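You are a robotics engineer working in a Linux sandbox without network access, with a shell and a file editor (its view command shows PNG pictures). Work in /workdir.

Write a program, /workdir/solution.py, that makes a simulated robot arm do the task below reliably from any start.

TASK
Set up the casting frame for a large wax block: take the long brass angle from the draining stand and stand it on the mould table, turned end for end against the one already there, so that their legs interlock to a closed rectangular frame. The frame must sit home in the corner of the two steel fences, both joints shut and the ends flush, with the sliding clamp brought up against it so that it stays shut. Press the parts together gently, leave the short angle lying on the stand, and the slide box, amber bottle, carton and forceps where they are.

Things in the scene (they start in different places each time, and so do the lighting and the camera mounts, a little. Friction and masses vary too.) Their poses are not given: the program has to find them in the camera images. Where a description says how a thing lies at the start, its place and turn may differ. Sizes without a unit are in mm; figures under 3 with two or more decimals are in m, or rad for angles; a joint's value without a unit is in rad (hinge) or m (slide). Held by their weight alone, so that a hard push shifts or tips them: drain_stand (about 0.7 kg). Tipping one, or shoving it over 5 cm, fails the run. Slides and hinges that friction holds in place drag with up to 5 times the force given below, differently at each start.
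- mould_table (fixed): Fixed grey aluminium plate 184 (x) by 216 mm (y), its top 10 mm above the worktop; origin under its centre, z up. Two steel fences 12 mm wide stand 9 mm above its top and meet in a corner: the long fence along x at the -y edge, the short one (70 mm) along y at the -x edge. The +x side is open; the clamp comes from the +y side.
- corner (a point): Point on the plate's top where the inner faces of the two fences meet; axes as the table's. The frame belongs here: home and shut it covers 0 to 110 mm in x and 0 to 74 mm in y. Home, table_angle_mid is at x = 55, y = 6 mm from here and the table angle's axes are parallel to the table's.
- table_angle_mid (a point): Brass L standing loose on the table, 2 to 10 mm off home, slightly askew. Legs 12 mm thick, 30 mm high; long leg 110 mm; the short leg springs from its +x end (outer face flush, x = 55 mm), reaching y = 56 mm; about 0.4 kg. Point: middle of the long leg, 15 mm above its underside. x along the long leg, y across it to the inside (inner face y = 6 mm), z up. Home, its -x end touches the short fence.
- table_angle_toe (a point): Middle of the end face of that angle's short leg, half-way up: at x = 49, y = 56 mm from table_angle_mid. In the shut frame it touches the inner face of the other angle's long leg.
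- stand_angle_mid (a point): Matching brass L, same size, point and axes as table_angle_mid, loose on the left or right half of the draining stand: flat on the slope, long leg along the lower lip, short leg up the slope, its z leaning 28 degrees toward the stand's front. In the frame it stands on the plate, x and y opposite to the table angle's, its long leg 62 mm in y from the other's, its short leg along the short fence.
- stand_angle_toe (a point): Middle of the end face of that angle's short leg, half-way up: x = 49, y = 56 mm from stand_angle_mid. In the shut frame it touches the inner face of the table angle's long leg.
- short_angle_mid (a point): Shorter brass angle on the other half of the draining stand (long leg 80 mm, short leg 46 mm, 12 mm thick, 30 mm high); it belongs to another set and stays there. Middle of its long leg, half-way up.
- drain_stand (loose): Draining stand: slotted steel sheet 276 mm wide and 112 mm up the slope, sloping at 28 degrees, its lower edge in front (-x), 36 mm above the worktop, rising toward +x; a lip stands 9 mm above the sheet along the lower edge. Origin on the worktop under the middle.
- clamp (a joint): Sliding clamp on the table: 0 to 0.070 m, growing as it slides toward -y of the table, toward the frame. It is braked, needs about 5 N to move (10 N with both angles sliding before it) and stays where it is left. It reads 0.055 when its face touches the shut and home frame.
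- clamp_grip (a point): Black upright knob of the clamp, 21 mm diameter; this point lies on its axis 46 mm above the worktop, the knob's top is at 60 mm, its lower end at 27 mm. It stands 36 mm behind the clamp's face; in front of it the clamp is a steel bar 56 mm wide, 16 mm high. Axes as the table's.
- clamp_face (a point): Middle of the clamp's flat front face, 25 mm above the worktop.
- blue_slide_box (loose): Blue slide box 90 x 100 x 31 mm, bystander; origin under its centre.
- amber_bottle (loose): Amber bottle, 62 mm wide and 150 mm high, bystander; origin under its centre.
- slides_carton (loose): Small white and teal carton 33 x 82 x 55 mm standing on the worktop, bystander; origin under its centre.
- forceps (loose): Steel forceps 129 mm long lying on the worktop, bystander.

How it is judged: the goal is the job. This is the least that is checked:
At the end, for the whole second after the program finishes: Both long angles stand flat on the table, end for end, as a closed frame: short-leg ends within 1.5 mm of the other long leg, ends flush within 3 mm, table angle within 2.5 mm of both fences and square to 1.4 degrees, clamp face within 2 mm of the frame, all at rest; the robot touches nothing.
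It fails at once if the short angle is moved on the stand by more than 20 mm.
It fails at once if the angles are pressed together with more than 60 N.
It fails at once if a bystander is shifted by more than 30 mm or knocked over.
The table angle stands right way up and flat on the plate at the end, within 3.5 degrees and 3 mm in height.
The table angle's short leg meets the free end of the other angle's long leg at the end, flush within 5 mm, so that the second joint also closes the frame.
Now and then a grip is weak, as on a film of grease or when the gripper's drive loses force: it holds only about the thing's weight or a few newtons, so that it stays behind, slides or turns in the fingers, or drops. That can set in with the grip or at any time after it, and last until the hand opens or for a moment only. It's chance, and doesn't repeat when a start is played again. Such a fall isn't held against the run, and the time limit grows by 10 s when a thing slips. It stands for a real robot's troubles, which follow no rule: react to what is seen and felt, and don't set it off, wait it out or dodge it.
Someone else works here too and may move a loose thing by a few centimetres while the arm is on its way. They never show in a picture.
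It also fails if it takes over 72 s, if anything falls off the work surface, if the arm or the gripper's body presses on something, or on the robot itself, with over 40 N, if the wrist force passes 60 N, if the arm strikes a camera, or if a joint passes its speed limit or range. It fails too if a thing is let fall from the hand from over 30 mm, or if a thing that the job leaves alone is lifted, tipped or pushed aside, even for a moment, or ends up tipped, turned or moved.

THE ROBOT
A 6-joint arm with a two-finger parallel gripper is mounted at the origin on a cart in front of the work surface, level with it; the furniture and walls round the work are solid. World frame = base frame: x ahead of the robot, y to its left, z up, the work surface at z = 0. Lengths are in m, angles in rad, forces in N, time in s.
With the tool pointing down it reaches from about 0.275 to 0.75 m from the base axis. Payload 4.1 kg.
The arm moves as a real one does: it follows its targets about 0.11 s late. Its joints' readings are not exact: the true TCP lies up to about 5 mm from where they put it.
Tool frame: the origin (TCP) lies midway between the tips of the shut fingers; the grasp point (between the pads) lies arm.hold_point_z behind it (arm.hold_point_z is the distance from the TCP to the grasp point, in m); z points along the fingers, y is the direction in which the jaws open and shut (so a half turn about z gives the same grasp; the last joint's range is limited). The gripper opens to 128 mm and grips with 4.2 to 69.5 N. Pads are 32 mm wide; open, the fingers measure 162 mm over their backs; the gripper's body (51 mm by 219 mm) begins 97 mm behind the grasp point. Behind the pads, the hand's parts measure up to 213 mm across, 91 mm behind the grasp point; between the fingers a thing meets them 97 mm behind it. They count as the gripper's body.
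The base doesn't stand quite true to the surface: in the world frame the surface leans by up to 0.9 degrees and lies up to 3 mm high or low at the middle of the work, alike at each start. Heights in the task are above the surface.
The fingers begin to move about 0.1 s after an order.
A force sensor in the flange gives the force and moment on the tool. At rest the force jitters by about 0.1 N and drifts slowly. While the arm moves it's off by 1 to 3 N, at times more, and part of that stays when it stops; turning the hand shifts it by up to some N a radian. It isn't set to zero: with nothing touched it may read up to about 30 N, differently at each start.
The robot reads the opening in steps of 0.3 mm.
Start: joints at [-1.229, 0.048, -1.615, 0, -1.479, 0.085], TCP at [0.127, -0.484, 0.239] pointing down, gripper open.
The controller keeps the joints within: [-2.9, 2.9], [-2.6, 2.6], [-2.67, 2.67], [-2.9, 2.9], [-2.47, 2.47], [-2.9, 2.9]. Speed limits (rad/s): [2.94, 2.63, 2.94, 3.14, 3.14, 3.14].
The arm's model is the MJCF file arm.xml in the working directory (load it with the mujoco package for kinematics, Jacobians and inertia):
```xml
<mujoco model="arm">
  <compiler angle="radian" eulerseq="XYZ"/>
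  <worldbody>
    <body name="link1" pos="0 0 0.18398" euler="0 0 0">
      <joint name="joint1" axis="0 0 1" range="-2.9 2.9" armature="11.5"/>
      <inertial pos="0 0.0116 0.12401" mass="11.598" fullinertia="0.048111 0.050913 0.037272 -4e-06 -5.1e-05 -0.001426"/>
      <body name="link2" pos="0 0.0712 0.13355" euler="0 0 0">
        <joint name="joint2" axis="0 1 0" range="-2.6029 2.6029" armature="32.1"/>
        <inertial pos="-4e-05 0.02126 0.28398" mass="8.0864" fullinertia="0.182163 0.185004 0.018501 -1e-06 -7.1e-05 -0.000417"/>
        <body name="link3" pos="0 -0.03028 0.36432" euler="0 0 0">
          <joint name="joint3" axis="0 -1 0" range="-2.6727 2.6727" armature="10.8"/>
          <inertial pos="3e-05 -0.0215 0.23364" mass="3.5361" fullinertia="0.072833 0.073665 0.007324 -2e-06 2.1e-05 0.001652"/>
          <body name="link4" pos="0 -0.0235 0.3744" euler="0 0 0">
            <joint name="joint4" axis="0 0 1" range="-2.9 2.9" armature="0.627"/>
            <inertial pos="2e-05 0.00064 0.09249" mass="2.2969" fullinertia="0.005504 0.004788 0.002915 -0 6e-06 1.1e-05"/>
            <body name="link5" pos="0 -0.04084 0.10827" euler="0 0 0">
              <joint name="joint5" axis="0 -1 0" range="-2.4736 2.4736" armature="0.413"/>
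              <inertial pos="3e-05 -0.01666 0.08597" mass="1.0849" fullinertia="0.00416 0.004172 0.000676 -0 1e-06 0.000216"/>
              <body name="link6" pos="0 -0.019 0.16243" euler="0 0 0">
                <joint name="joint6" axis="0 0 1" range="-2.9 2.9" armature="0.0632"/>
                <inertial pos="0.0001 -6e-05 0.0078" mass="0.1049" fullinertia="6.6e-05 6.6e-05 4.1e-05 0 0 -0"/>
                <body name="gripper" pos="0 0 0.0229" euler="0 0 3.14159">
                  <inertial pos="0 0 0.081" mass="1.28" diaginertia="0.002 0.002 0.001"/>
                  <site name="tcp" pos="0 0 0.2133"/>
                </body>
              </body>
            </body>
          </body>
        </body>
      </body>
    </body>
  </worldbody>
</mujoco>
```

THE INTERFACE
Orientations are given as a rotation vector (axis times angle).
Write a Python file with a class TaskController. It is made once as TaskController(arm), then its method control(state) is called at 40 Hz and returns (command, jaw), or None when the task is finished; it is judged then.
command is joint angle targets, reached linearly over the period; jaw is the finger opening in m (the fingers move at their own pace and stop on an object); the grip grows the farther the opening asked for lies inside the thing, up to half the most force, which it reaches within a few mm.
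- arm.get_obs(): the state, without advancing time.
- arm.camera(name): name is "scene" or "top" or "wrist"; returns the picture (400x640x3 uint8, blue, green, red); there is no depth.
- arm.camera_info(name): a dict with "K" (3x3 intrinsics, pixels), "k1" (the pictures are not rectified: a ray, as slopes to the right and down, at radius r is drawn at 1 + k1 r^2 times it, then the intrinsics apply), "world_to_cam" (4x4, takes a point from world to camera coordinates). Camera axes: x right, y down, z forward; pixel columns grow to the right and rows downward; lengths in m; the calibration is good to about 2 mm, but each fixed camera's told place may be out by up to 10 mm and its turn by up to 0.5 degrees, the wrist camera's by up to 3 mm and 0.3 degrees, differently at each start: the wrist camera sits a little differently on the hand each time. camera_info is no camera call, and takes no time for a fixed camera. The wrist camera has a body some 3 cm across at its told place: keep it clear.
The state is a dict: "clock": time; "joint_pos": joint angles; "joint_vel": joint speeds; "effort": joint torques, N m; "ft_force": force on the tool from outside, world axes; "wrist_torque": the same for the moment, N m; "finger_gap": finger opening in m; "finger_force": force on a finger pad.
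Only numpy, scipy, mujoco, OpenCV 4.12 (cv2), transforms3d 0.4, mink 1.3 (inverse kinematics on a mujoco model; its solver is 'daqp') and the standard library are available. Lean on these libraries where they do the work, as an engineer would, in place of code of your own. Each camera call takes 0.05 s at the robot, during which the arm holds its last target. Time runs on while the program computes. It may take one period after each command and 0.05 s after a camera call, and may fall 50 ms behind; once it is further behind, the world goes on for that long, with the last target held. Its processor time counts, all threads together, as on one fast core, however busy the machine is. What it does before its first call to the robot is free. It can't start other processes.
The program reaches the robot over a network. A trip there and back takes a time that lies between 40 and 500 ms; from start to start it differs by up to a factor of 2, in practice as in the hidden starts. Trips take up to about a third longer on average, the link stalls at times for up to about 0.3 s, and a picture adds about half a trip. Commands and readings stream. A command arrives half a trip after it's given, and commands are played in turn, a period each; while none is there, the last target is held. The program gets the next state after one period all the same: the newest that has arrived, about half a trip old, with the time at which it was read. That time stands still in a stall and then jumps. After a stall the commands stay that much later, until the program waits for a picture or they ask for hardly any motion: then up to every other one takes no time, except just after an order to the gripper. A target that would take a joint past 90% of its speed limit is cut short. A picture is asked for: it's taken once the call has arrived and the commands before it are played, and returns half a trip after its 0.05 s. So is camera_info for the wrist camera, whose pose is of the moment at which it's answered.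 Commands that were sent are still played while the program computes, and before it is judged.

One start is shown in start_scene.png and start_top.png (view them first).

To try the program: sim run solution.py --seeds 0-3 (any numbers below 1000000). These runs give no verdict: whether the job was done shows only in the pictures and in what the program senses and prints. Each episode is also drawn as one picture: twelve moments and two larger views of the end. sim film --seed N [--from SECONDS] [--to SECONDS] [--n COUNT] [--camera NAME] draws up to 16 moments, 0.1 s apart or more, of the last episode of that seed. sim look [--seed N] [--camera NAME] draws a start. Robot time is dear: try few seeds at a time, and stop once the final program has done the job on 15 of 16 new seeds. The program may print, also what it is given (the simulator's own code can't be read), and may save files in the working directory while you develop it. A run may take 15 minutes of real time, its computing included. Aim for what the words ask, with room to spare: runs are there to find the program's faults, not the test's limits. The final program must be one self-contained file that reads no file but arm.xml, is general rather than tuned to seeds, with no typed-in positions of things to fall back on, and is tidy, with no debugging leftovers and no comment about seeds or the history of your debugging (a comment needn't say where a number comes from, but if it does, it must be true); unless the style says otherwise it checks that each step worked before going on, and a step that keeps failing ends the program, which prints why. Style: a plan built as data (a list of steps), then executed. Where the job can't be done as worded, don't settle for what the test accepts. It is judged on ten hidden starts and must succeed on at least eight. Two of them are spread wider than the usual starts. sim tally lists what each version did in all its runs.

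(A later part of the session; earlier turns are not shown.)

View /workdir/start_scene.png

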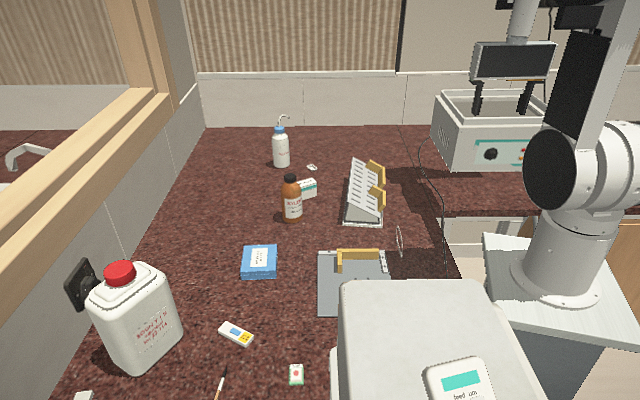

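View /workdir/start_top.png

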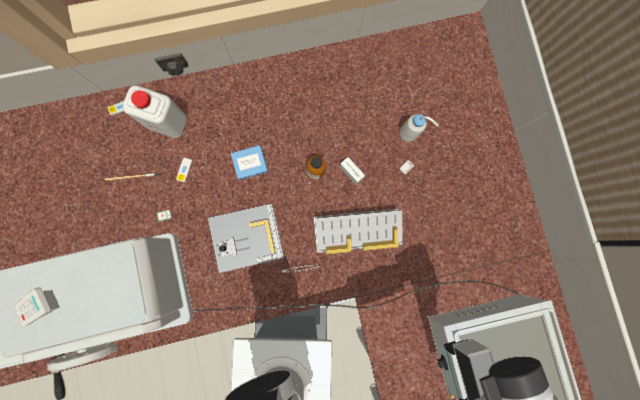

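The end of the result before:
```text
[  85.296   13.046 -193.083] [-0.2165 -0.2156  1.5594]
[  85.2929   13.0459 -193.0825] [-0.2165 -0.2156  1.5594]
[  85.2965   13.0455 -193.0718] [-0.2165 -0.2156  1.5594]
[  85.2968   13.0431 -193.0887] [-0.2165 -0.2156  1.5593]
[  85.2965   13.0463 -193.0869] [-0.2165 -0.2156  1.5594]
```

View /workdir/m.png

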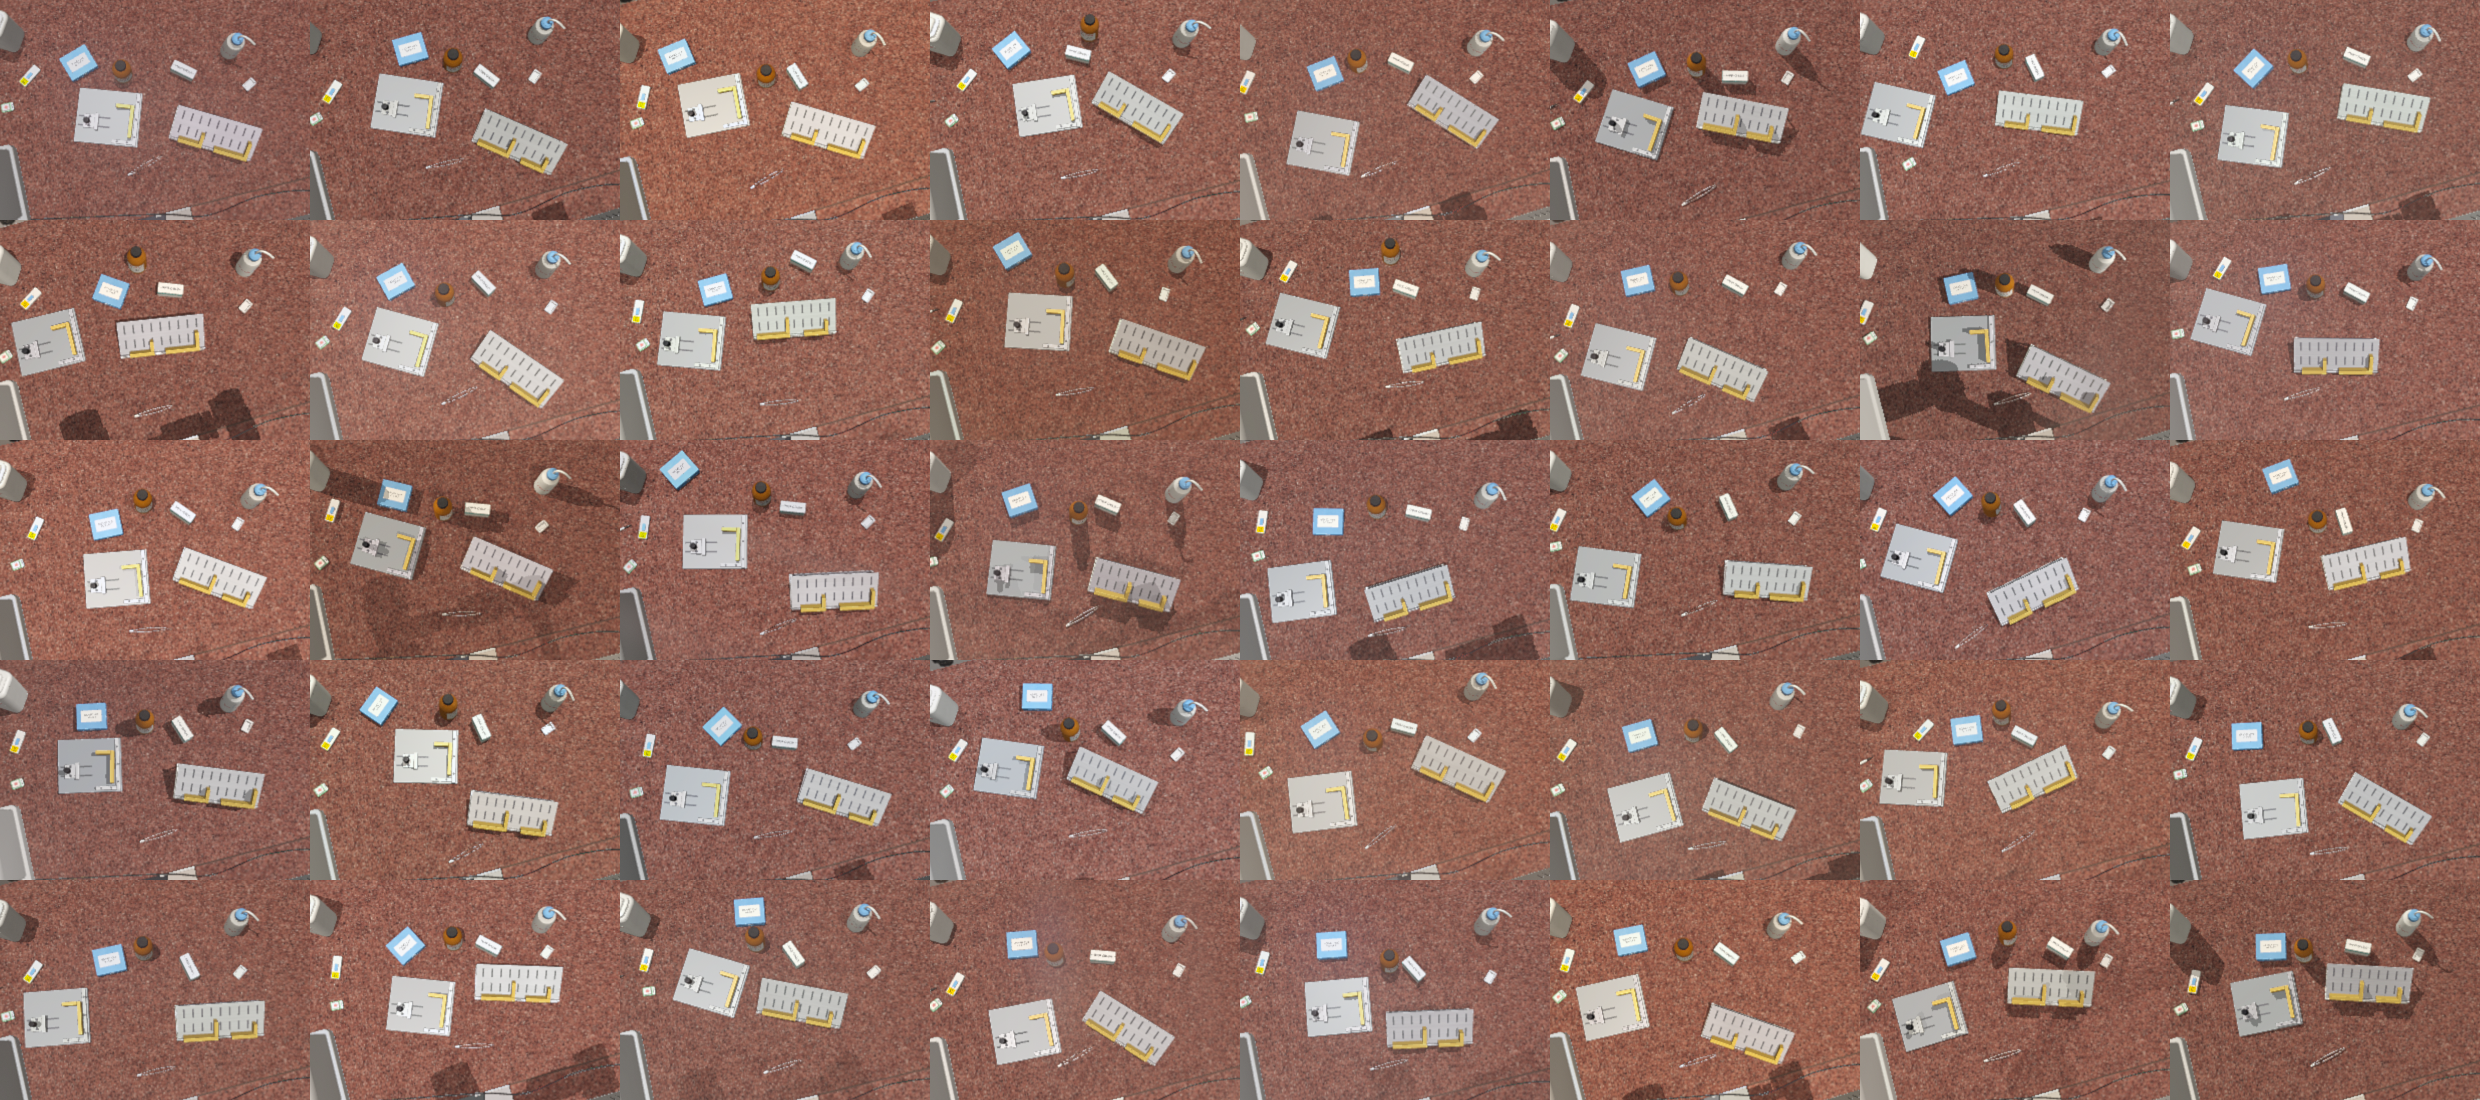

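```bash
cd /workdir; cat > vis.py <<'E'
import itertools
import cv2
import mujoco
import numpy as np
from scipy.spatial.transform import Rotation

cv2.setNumThreads(1)
MM = 1e-3
DEG = np.pi / 180


# ---------------------------------------------------------------- geometry

def pose(x=0.0, y=0.0, z=0.0, rx=0.0, ry=0.0, rz=0.0):
    """4x4 transform: turned about x, then y, then z, then shifted."""
    T = np.eye(4)
    T[:3, :3] = Rotation.from_euler("xyz", [rx, ry, rz]).as_matrix()
    T[:3, 3] = x, y, z
    return T


def inv(T):
    return np.linalg.inv(T)


def apply(T, points):
    return np.asarray(points) @ T[:3, :3].T + T[:3, 3]


def offset(A, B):
    """Shift and rotation vector that lead from pose A to pose B, in A's axes."""
    D = inv(A) @ B
    return np.r_[D[:3, 3], Rotation.from_matrix(D[:3, :3]).as_rotvec()]


def moved(T, delta):
    """Pose T after a shift and rotation vector given in its own axes."""
    D = np.eye(4)
    D[:3, :3] = Rotation.from_rotvec(delta[3:]).as_matrix()
    D[:3, 3] = delta[:3]
    return T @ D


def raised(T, dz):
    return pose(z=dz) @ T


def yaw_of(T):
    return np.arctan2(T[1, 0], T[0, 0])


class Shape:
    """Union of boxes, each given as (x0, x1, y0, y1, z0, z1) in mm."""

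    def __init__(self, *boxes, spacing=3.0):
        self.boxes = np.array(boxes, float).reshape(-1, 3, 2) * MM
        self.corners = np.array([list(itertools.product(*b)) for b in self.boxes])
        points, along, face_a, face_b = [], [], [], []
        unit = np.eye(3)
        for box, k, i, j in itertools.product(self.boxes, range(3), (0, 1), (0, 1)):
            a, b = (k + 1) % 3, (k + 2) % 3
            count = max(1, int((box[k, 1] - box[k, 0]) / MM / spacing) - 1)
            for s in np.linspace(*box[k], count + 2)[1:-1]:
                points.append(s * unit[k] + box[a, i] * unit[a] + box[b, j] * unit[b])
                along.append(unit[k])
                face_a.append((2 * i - 1) * unit[a])
                face_b.append((2 * j - 1) * unit[b])
        self.points, self.along, self.face_a, self.face_b = map(np.array, (points, along, face_a, face_b))

    def hits(self, eye, points, reach=np.inf):
        """Which rays from eye through points meet the shape within reach (1 = at the point)."""
        rays = points - eye
        rays[np.abs(rays) < 1e-9] = 1e-9
        t = (self.boxes - eye[:, None])[None] / rays[:, None, :, None]
        near, far = t.min(3).max(2), t.max(3).min(2)
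        return ((near < far) & (far > 0) & (near < reach)).any(1)

    def outline(self, eye):
        """Points on the outline seen from eye, and unit vectors from them away from the shape."""
        sight = eye - self.points
        on = ((sight * self.face_a).sum(1) > 0) != ((sight * self.face_b).sum(1) > 0)
        points, out = self.points[on], np.cross(self.along[on], sight[on])
        out *= (np.sign((out * (self.face_a + self.face_b)[on]).sum(1)) / np.linalg.norm(out, axis=1))[:, None]
        free = ~self.hits(eye, points + 1.5 * MM * out)
        return points[free], out[free]


# ---------------------------------------------------------------- vision

class View:
    """One picture with its camera model and the colour channels used on it."""

    def __init__(self, image, info, cam_to_world, rows=400):
        self.K, self.k1, self.cam, self.rows = info["K"], info["k1"], cam_to_world, rows
        self.image = image
        b, g, r = cv2.split(image.astype(np.float32))
        self.bright = np.maximum(np.maximum(b, g), r)
        self.edges = {"brass": g - b, "steel": b, "finger": -r}
        yellow = (g - b) / (g + 10)
        self.masks = {
            "brass": ((yellow > 0.24) & (g > 0.72 * r) & (g > 45)).astype(np.float32),
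            "steel": ((np.abs(r - b) < 0.2 * r) & (np.abs(r - g) < 0.13 * r) & (b > 50)).astype(np.float32),
        }

    def project(self, points):
        p = apply(inv(self.cam), points)
        s = p[..., :2] / np.maximum(p[..., 2:], 0.02)
        s = s * (1 + self.k1 * np.minimum((s * s).sum(-1, keepdims=True), 4))
        return s * np.diag(self.K)[:2] + self.K[:2, 2]

    def point_at(self, pixel, z):
        """World point at height z that is drawn at pixel."""
        d = (np.asarray(pixel) - self.K[:2, 2]) / np.diag(self.K)[:2]
        s = d
        for _ in range(3):
            s = d / (1 + self.k1 * s @ s)
        ray = self.cam[:3, :3] @ np.r_[s, 1]
        return self.cam[:3, 3] + ray * (z - self.cam[2, 3]) / ray[2]

    def sample(self, channel, uv):
        uv = uv.astype(np.float32)
        return cv2.remap(channel, uv[..., 0], uv[..., 1], cv2.INTER_LINEAR, borderMode=cv2.BORDER_REPLICATE)

    def visible_outline(self, shape, T, hiders):
        """Outline points (shape's axes), their pixels and outward normals, less those hidden."""
        eye = self.cam[:3, 3]
        points, out = shape.outline(apply(inv(T), eye))
        world, beside = apply(T, points), apply(T, points + 1.5 * MM * out)
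        uv = self.project(world)
        keep = (uv > 4).all(1) & (uv < (self.image.shape[1] - 5, self.rows - 5)).all(1)
        for other, place in hiders:
            back = inv(place)
            for p in (world, beside, 2 * world - beside):
                keep &= ~other.hits(apply(back, eye), apply(back, p), reach=0.997)
        tangent = self.project(world + MM * np.cross(out, points - apply(inv(T), eye)) @ T[:3, :3].T * 0) 
        sight = world - eye
        along = np.cross(beside - world, sight)
        return points[keep], uv[keep], self._normals(world[keep], beside[keep], uv[keep])
E
echo
```

```bash
cd /workdir; python - <<'E'
s=open('vis.py').read()
s=s[:s.index('    def outline(self, eye):')]
s+='''    def outline(self, eye):
        """Points on the outline seen from eye, their tangents, and unit vectors away from the shape."""
        sight = eye - self.points
        on = ((sight * self.face_a).sum(1) > 0) != ((sight * self.face_b).sum(1) > 0)
        points, along = self.points[on], self.along[on]
        out = np.cross(along, sight[on])
        out *= (np.sign((out * (self.face_a + self.face_b)[on]).sum(1)) / np.linalg.norm(out, axis=1))[:, None]
        free = ~self.hits(eye, points + 1.5 * MM * out)
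        return points[free], along[free], out[free]


# ---------------------------------------------------------------- vision

class View:
    """One picture with its camera model; only its first `rows` rows are used."""

    def __init__(self, image, info, cam_to_world, rows=400):
        self.K, self.k1, self.cam = info["K"], info["k1"], cam_to_world
        self.image = image
        b, g, r = cv2.split(image[:rows].astype(np.float32))
        self.size = np.array(b.shape[::-1])
        self.bright = np.maximum(np.maximum(b, g), r)
        self.contrast = {"brass": g - b, "steel": b, "black": -r}
        self.mask = {
            "brass": np.float32((g - b > 0.22 * (g + 10)) & (g > 0.72 * r) & (g > 45)),
            "steel": np.float32((np.abs(r - b) < 0.2 * r) & (np.abs(r - g) < 0.13 * r) & (b > 50)),
        }

    def project(self, points):
        p = (points - self.cam[:3, 3]) @ self.cam[:3, :3]
        s = p[..., :2] / np.maximum(p[..., 2:], 0.02)
        s = s * (1 + self.k1 * np.minimum((s * s).sum(-1, keepdims=True), 4))
        return s * np.diag(self.K)[:2] + self.K[:2, 2]

    def point_at(self, pixel, z):
        """World point at height z that is drawn at pixel."""
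        drawn = slope = (pixel - self.K[:2, 2]) / np.diag(self.K)[:2]
        for _ in range(3):
            slope = drawn / (1 + self.k1 * slope @ slope)
        ray = self.cam[:3, :3] @ np.r_[slope, 1]
        return self.cam[:3, 3] + ray * (z - self.cam[2, 3]) / ray[2]

    def outline(self, shape, T, hiders):
        """Visible outline of shape at pose T: points in its own axes, pixels, outward normals."""
        eye = self.cam[:3, 3]
        points, along, out = shape.outline(apply(inv(T), eye))
        uv = self.project(apply(T, points))
        tangent = self.project(apply(T, points + MM * along)) - uv
        normal = tangent[:, ::-1] * (1, -1) / (np.linalg.norm(tangent, axis=1, keepdims=True) + 1e-9)
        normal *= np.sign((normal * (self.project(apply(T, points + MM * out)) - uv)).sum(1, keepdims=True))
        keep = (uv > 3).all(1) & (uv < self.size - 4).all(1)
        for other, place in hiders:
            into = inv(place) @ T
            for side in (-1.5 * MM, 1.5 * MM):
                keep &= ~other.hits(apply(inv(place), eye), apply(into, points + side * out), reach=0.995)
        return points[keep], uv[keep], normal[keep]

    def edges(self, colour, uv, normal, radius):
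        """Distance along each normal to where the colour ends, and whether that is a clear edge."""
        steps = np.arange(-radius - 2, radius + 2.1, 0.5)
        line = uv[:, None] + steps[:, None] * normal[:, None]
        beside = (normal[:, ::-1] * (1, -1))[:, None]
        profile = sum(sample(self.contrast[colour], line + k * beside) for k in (-1, 0, 1)) / 3
        drop = profile[:, :-2] - profile[:, 2:]
        peak = 3 + np.argmax(drop[:, 3:-3] * (1 - 0.4 * (steps[4:-4] / radius) ** 2), axis=1)
        rows, around = np.arange(len(uv))[:, None], peak[:, None] + np.arange(-3, 4)
        height = drop[rows[:, 0], peak]
        weight = np.maximum(drop[rows, around] - 0.25 * height[:, None], 1e-6)
        distance = (weight * steps[1:-1][around]).sum(1) / weight.sum(1)
        return distance, height > 10

    def fit(self, shape, colour, T, spread, hiders=(), radii=(8, 4, 2, 2), prior=None):
        """Pose that lays the shape's outline on the picture's edges, and the share of it that fits.

        spread: how far the pose may be from prior (or T), as shifts and turns in its own axes.
        """
        prior = T if prior is None else prior
        for radius in radii:
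            points, uv, normal = self.outline(shape, T, hiders)
            if len(points) < 12:
                return T, 0.0
            distance, clear = self.edges(colour, uv, normal, radius)
            target = uv + distance[:, None] * normal

            def miss(P):
                return ((self.project(apply(P, points)) - target) * normal).sum(1)

            error = miss(T)
            J = np.stack([miss(moved(T, 1e-4 * e)) - error for e in np.eye(6)], 1) / 1e-4
            J, drift, step = J * spread, offset(prior, T) / spread, np.zeros(6)
            for scale in np.geomspace(radius / 2, max(0.3, radius / 8), 4):
                w = clear / (1 + ((error + J @ step) / scale) ** 2) ** 2
                step = -np.linalg.solve(J.T * w @ J + np.eye(6), J.T @ (w * error) + drift)
            T = moved(T, step * spread)
        self.last = (uv, target, clear, miss(T))
        return T, float(np.mean(clear & (np.abs(miss(T)) < 0.8)))


def sample(channel, uv):
    uv = uv.astype(np.float32)
    return cv2.remap(channel, uv[..., 0], uv[..., 1], cv2.INTER_LINEAR, borderMode=cv2.BORDER_REPLICATE)
'''
open('vis.py','w').write(s)
E
cat > t1.py <<'E'
exec(open('kin.py').read())
from vis import *
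r=pickle.load(open('d/p1.pkl','rb'))
V=[View(x['im'],x['info'],inv(x['info']['world_to_cam']),rows=295 if x['cam']=='wrist' else 400) for x in r]
def show(T): return np.r_[T[:3,3]*1000,Rotation.from_matrix(T[:3,:3]).as_euler('xyz',degrees=True)].round(2)
def draw(v,items,f=3):
    im=cv2.resize(v.image,None,fx=f,fy=f,interpolation=cv2.INTER_CUBIC)
    for sh,T in items:
        for p in v.outline(sh,T,())[1]: cv2.circle(im,tuple(np.int32((p+.5)*f*16-8)),16,(255,0,0),-1,cv2.LINE_AA,4)
    return im
PLATE=Shape((-16,168,-16,200,-10,0),spacing=5); FENCE=Shape((-12,164,-12,0,0,9),(-12,0,0,70,0,9))
ANGLE=Shape((-55,55,-6,6,-15,15),(43,55,6,56,-15,15))
v=V[0]
c=v.point_at(np.array([230+342/4.5,130+438/4.5]),.01); e=v.point_at(np.array([230+413/4.5,130+205/4.5]),.01)
yaw=np.arctan2(*(e-c)[1::-1]); T=pose(*c,rz=yaw)@pose(.016,.016); print(show(T))
S=np.r_[.01,.01,.004,.015,.015,.1]
T,q=v.fit(PLATE,'steel',T,np.r_[.01,.01,1e-4,1e-4,1e-4,.1],radii=(4,2,2)); print(show(T),q)
ims=[]
for v in V[4:6]:
    T,q=v.fit(PLATE,'steel',T,S,[(FENCE,T)],radii=(14,8,4,2,2)); print('plate',show(T),q,np.std(v.last[3][v.last[2]]))
    F,q=v.fit(FENCE,'steel',T,np.r_[.01,.01,1e-4,1e-4,1e-4,1e-4],radii=(3,2,2)); print('fence',show(inv(T)@F),q)
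    A,q=v.fit(ANGLE,'brass',T@pose(.06,.011,.015),np.r_[.01,.01,1e-4,1e-4,1e-4,.1],[(FENCE,T)]); print('A',show(inv(T)@A),q)
    A,q=v.fit(ANGLE,'brass',A,S,[(FENCE,T)]); print('A',show(inv(T)@A),q)
    ims.append(draw(v,[(PLATE,T),(FENCE,T),(ANGLE,A)],4)[:700,600:1600])
cv2.imwrite('m.png',np.hstack(ims))
E
python t1.py
```

View /workdir/m.png

```text
[563.91 -15.74  10.     0.     0.   -16.77]
[564.07 -15.06  10.     0.    -0.   -17.01] 1.0
plate [557.08 -18.81  10.06  -0.01   0.04 -17.19] 1.0 0.07275522886017202
fence [ 1.49  2.01 -0.   -0.    0.    0.  ] 0.7737226277372263
A [67.05 13.52 15.   -0.    0.    1.17] 1.0
A [67.31 13.5  14.33 -0.18  0.06  1.21] 1.0
plate [557.31 -19.11  10.2    0.01   0.   -17.14] 0.9634146341463414 0.08442687305054344
fence [ 1.03  1.73 -0.   -0.    0.   -0.  ] 0.7168141592920354
A [66.81 13.48 15.   -0.   -0.    0.99] 0.9830508474576272
A [66.86 13.48 14.52 -0.21 -0.04  1.04] 0.9830508474576272
```

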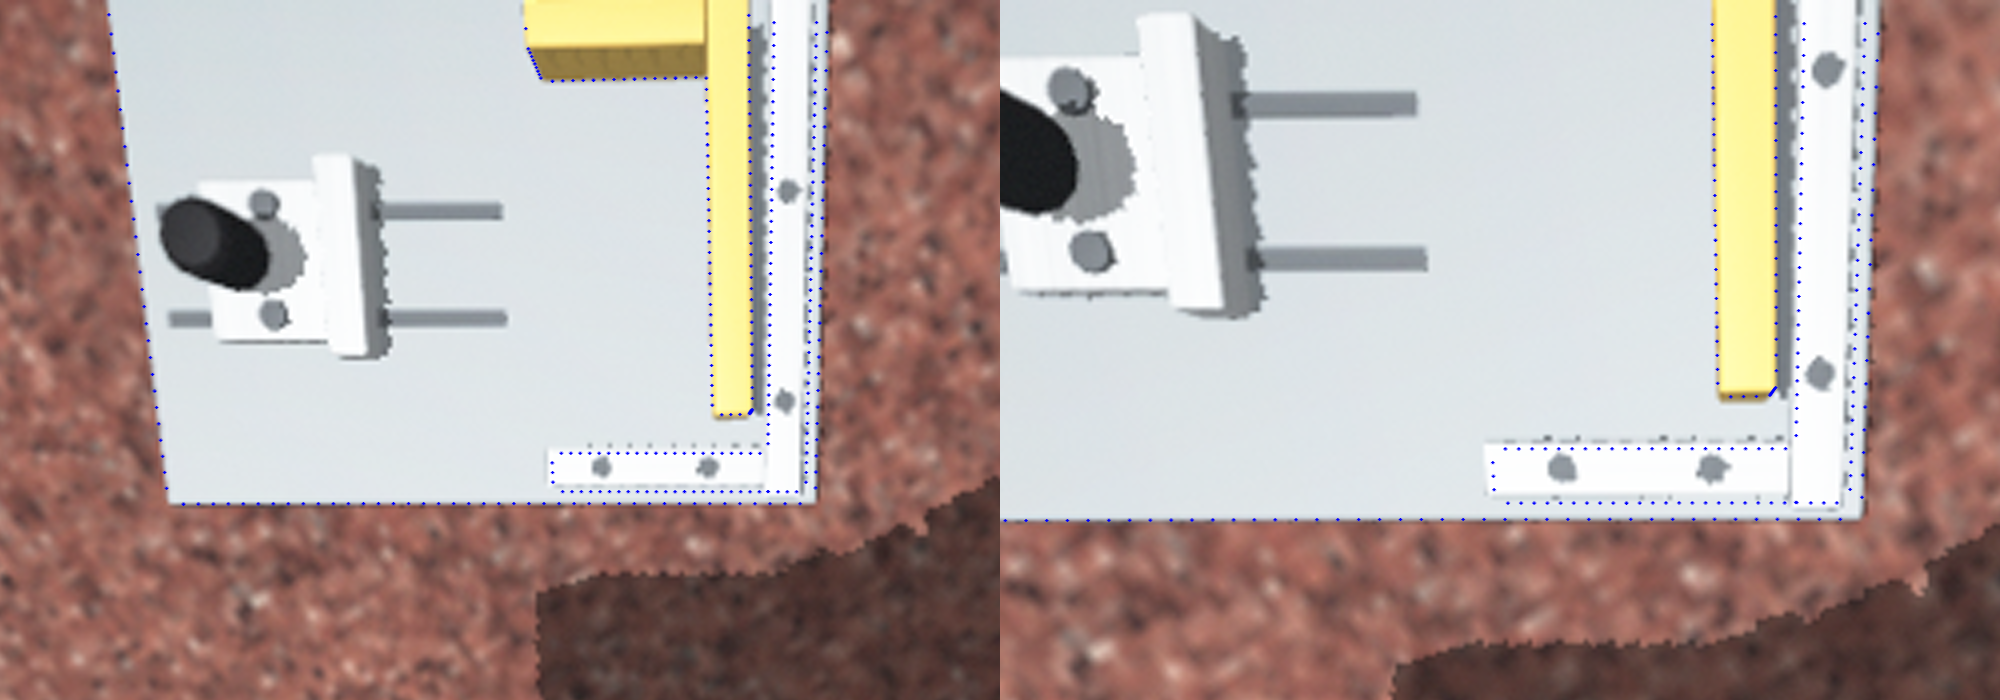

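```bash
cd /workdir; cat > t2.py <<'E'
exec(open('t1.py').read().split('ims=[]')[0])
PLATE=Shape((-18,166,-18,198,-10,0),spacing=5)
T=T@pose(.002,.002)
v=V[4]
T,q=v.fit(PLATE,'steel',T,S,[(FENCE,T)],radii=(14,8,4,2,2))
def ortho(v,T,x0,x1,y0,y1,z,f):
    xs,ys=np.meshgrid(np.arange(x0,x1,1/f),np.arange(y1,y0,-1/f))
    im=sample(v.image,v.project(apply(T,np.stack([xs,ys,0*xs+z],-1)*MM)))
    return im
def grid(im,x0,x1,y0,y1,f,st=10):
    for x in range(int(np.ceil(x0/st))*st,x1,st): cv2.line(im,(int((x-x0)*f),0),(int((x-x0)*f),im.shape[0]),(0,0,255) if x==0 else (255,100,0),1)
    for y in range(int(np.ceil(y0/st))*st,y1,st): cv2.line(im,(0,int((y1-y)*f)),(im.shape[1],int((y1-y)*f)),(0,0,255) if y==0 else (255,100,0),1)
    return im
a=[grid(ortho(v,T,-30,110,-30,210,z,4),-30,110,-30,210,4) for z in (9,23,50)]
cv2.imwrite('m.png',np.hstack(a))
g=lambda im:cv2.resize(np.uint8(np.clip(im*3.,0,255)),None,fx=5,fy=5,interpolation=cv2.INTER_CUBIC)
cv2.imwrite('m2.png',np.vstack([g(r[3]['im'][205:315,150:450]),g(r[7]['im'][205:315,150:450])]))
M=inv(fk(r[3]['q']))@V[3].cam
vv=View(r[3]['im'],r[3]['info'],M)
for p in [(221.3,220),(397,220),(203,219.5),(414,219.5),(305,219.5),(286,219),(329,219)]: print(p,vv.point_at(np.array(p),0)*1000)
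E
python t2.py
```

View /workdir/m.png

View /workdir/m2.png

```text
[563.91 -15.74  10.     0.     0.   -16.77]
[564.07 -15.06  10.     0.    -0.   -17.01] 1.0
(221.3, 220) [ 12.3751 -64.6078   0.    ]
(397, 220) [12.4592 65.4345  0.    ]
(203, 219.5) [ 12.7505 -78.1643   0.    ]
(414, 219.5) [12.8521 78.0066  0.    ]
(305, 219.5) [12.8303 -2.6109  0.    ]
(286, 219) [ 13.213 -16.638  -0.   ]
(329, 219) [13.2338 15.1199  0.    ]
```

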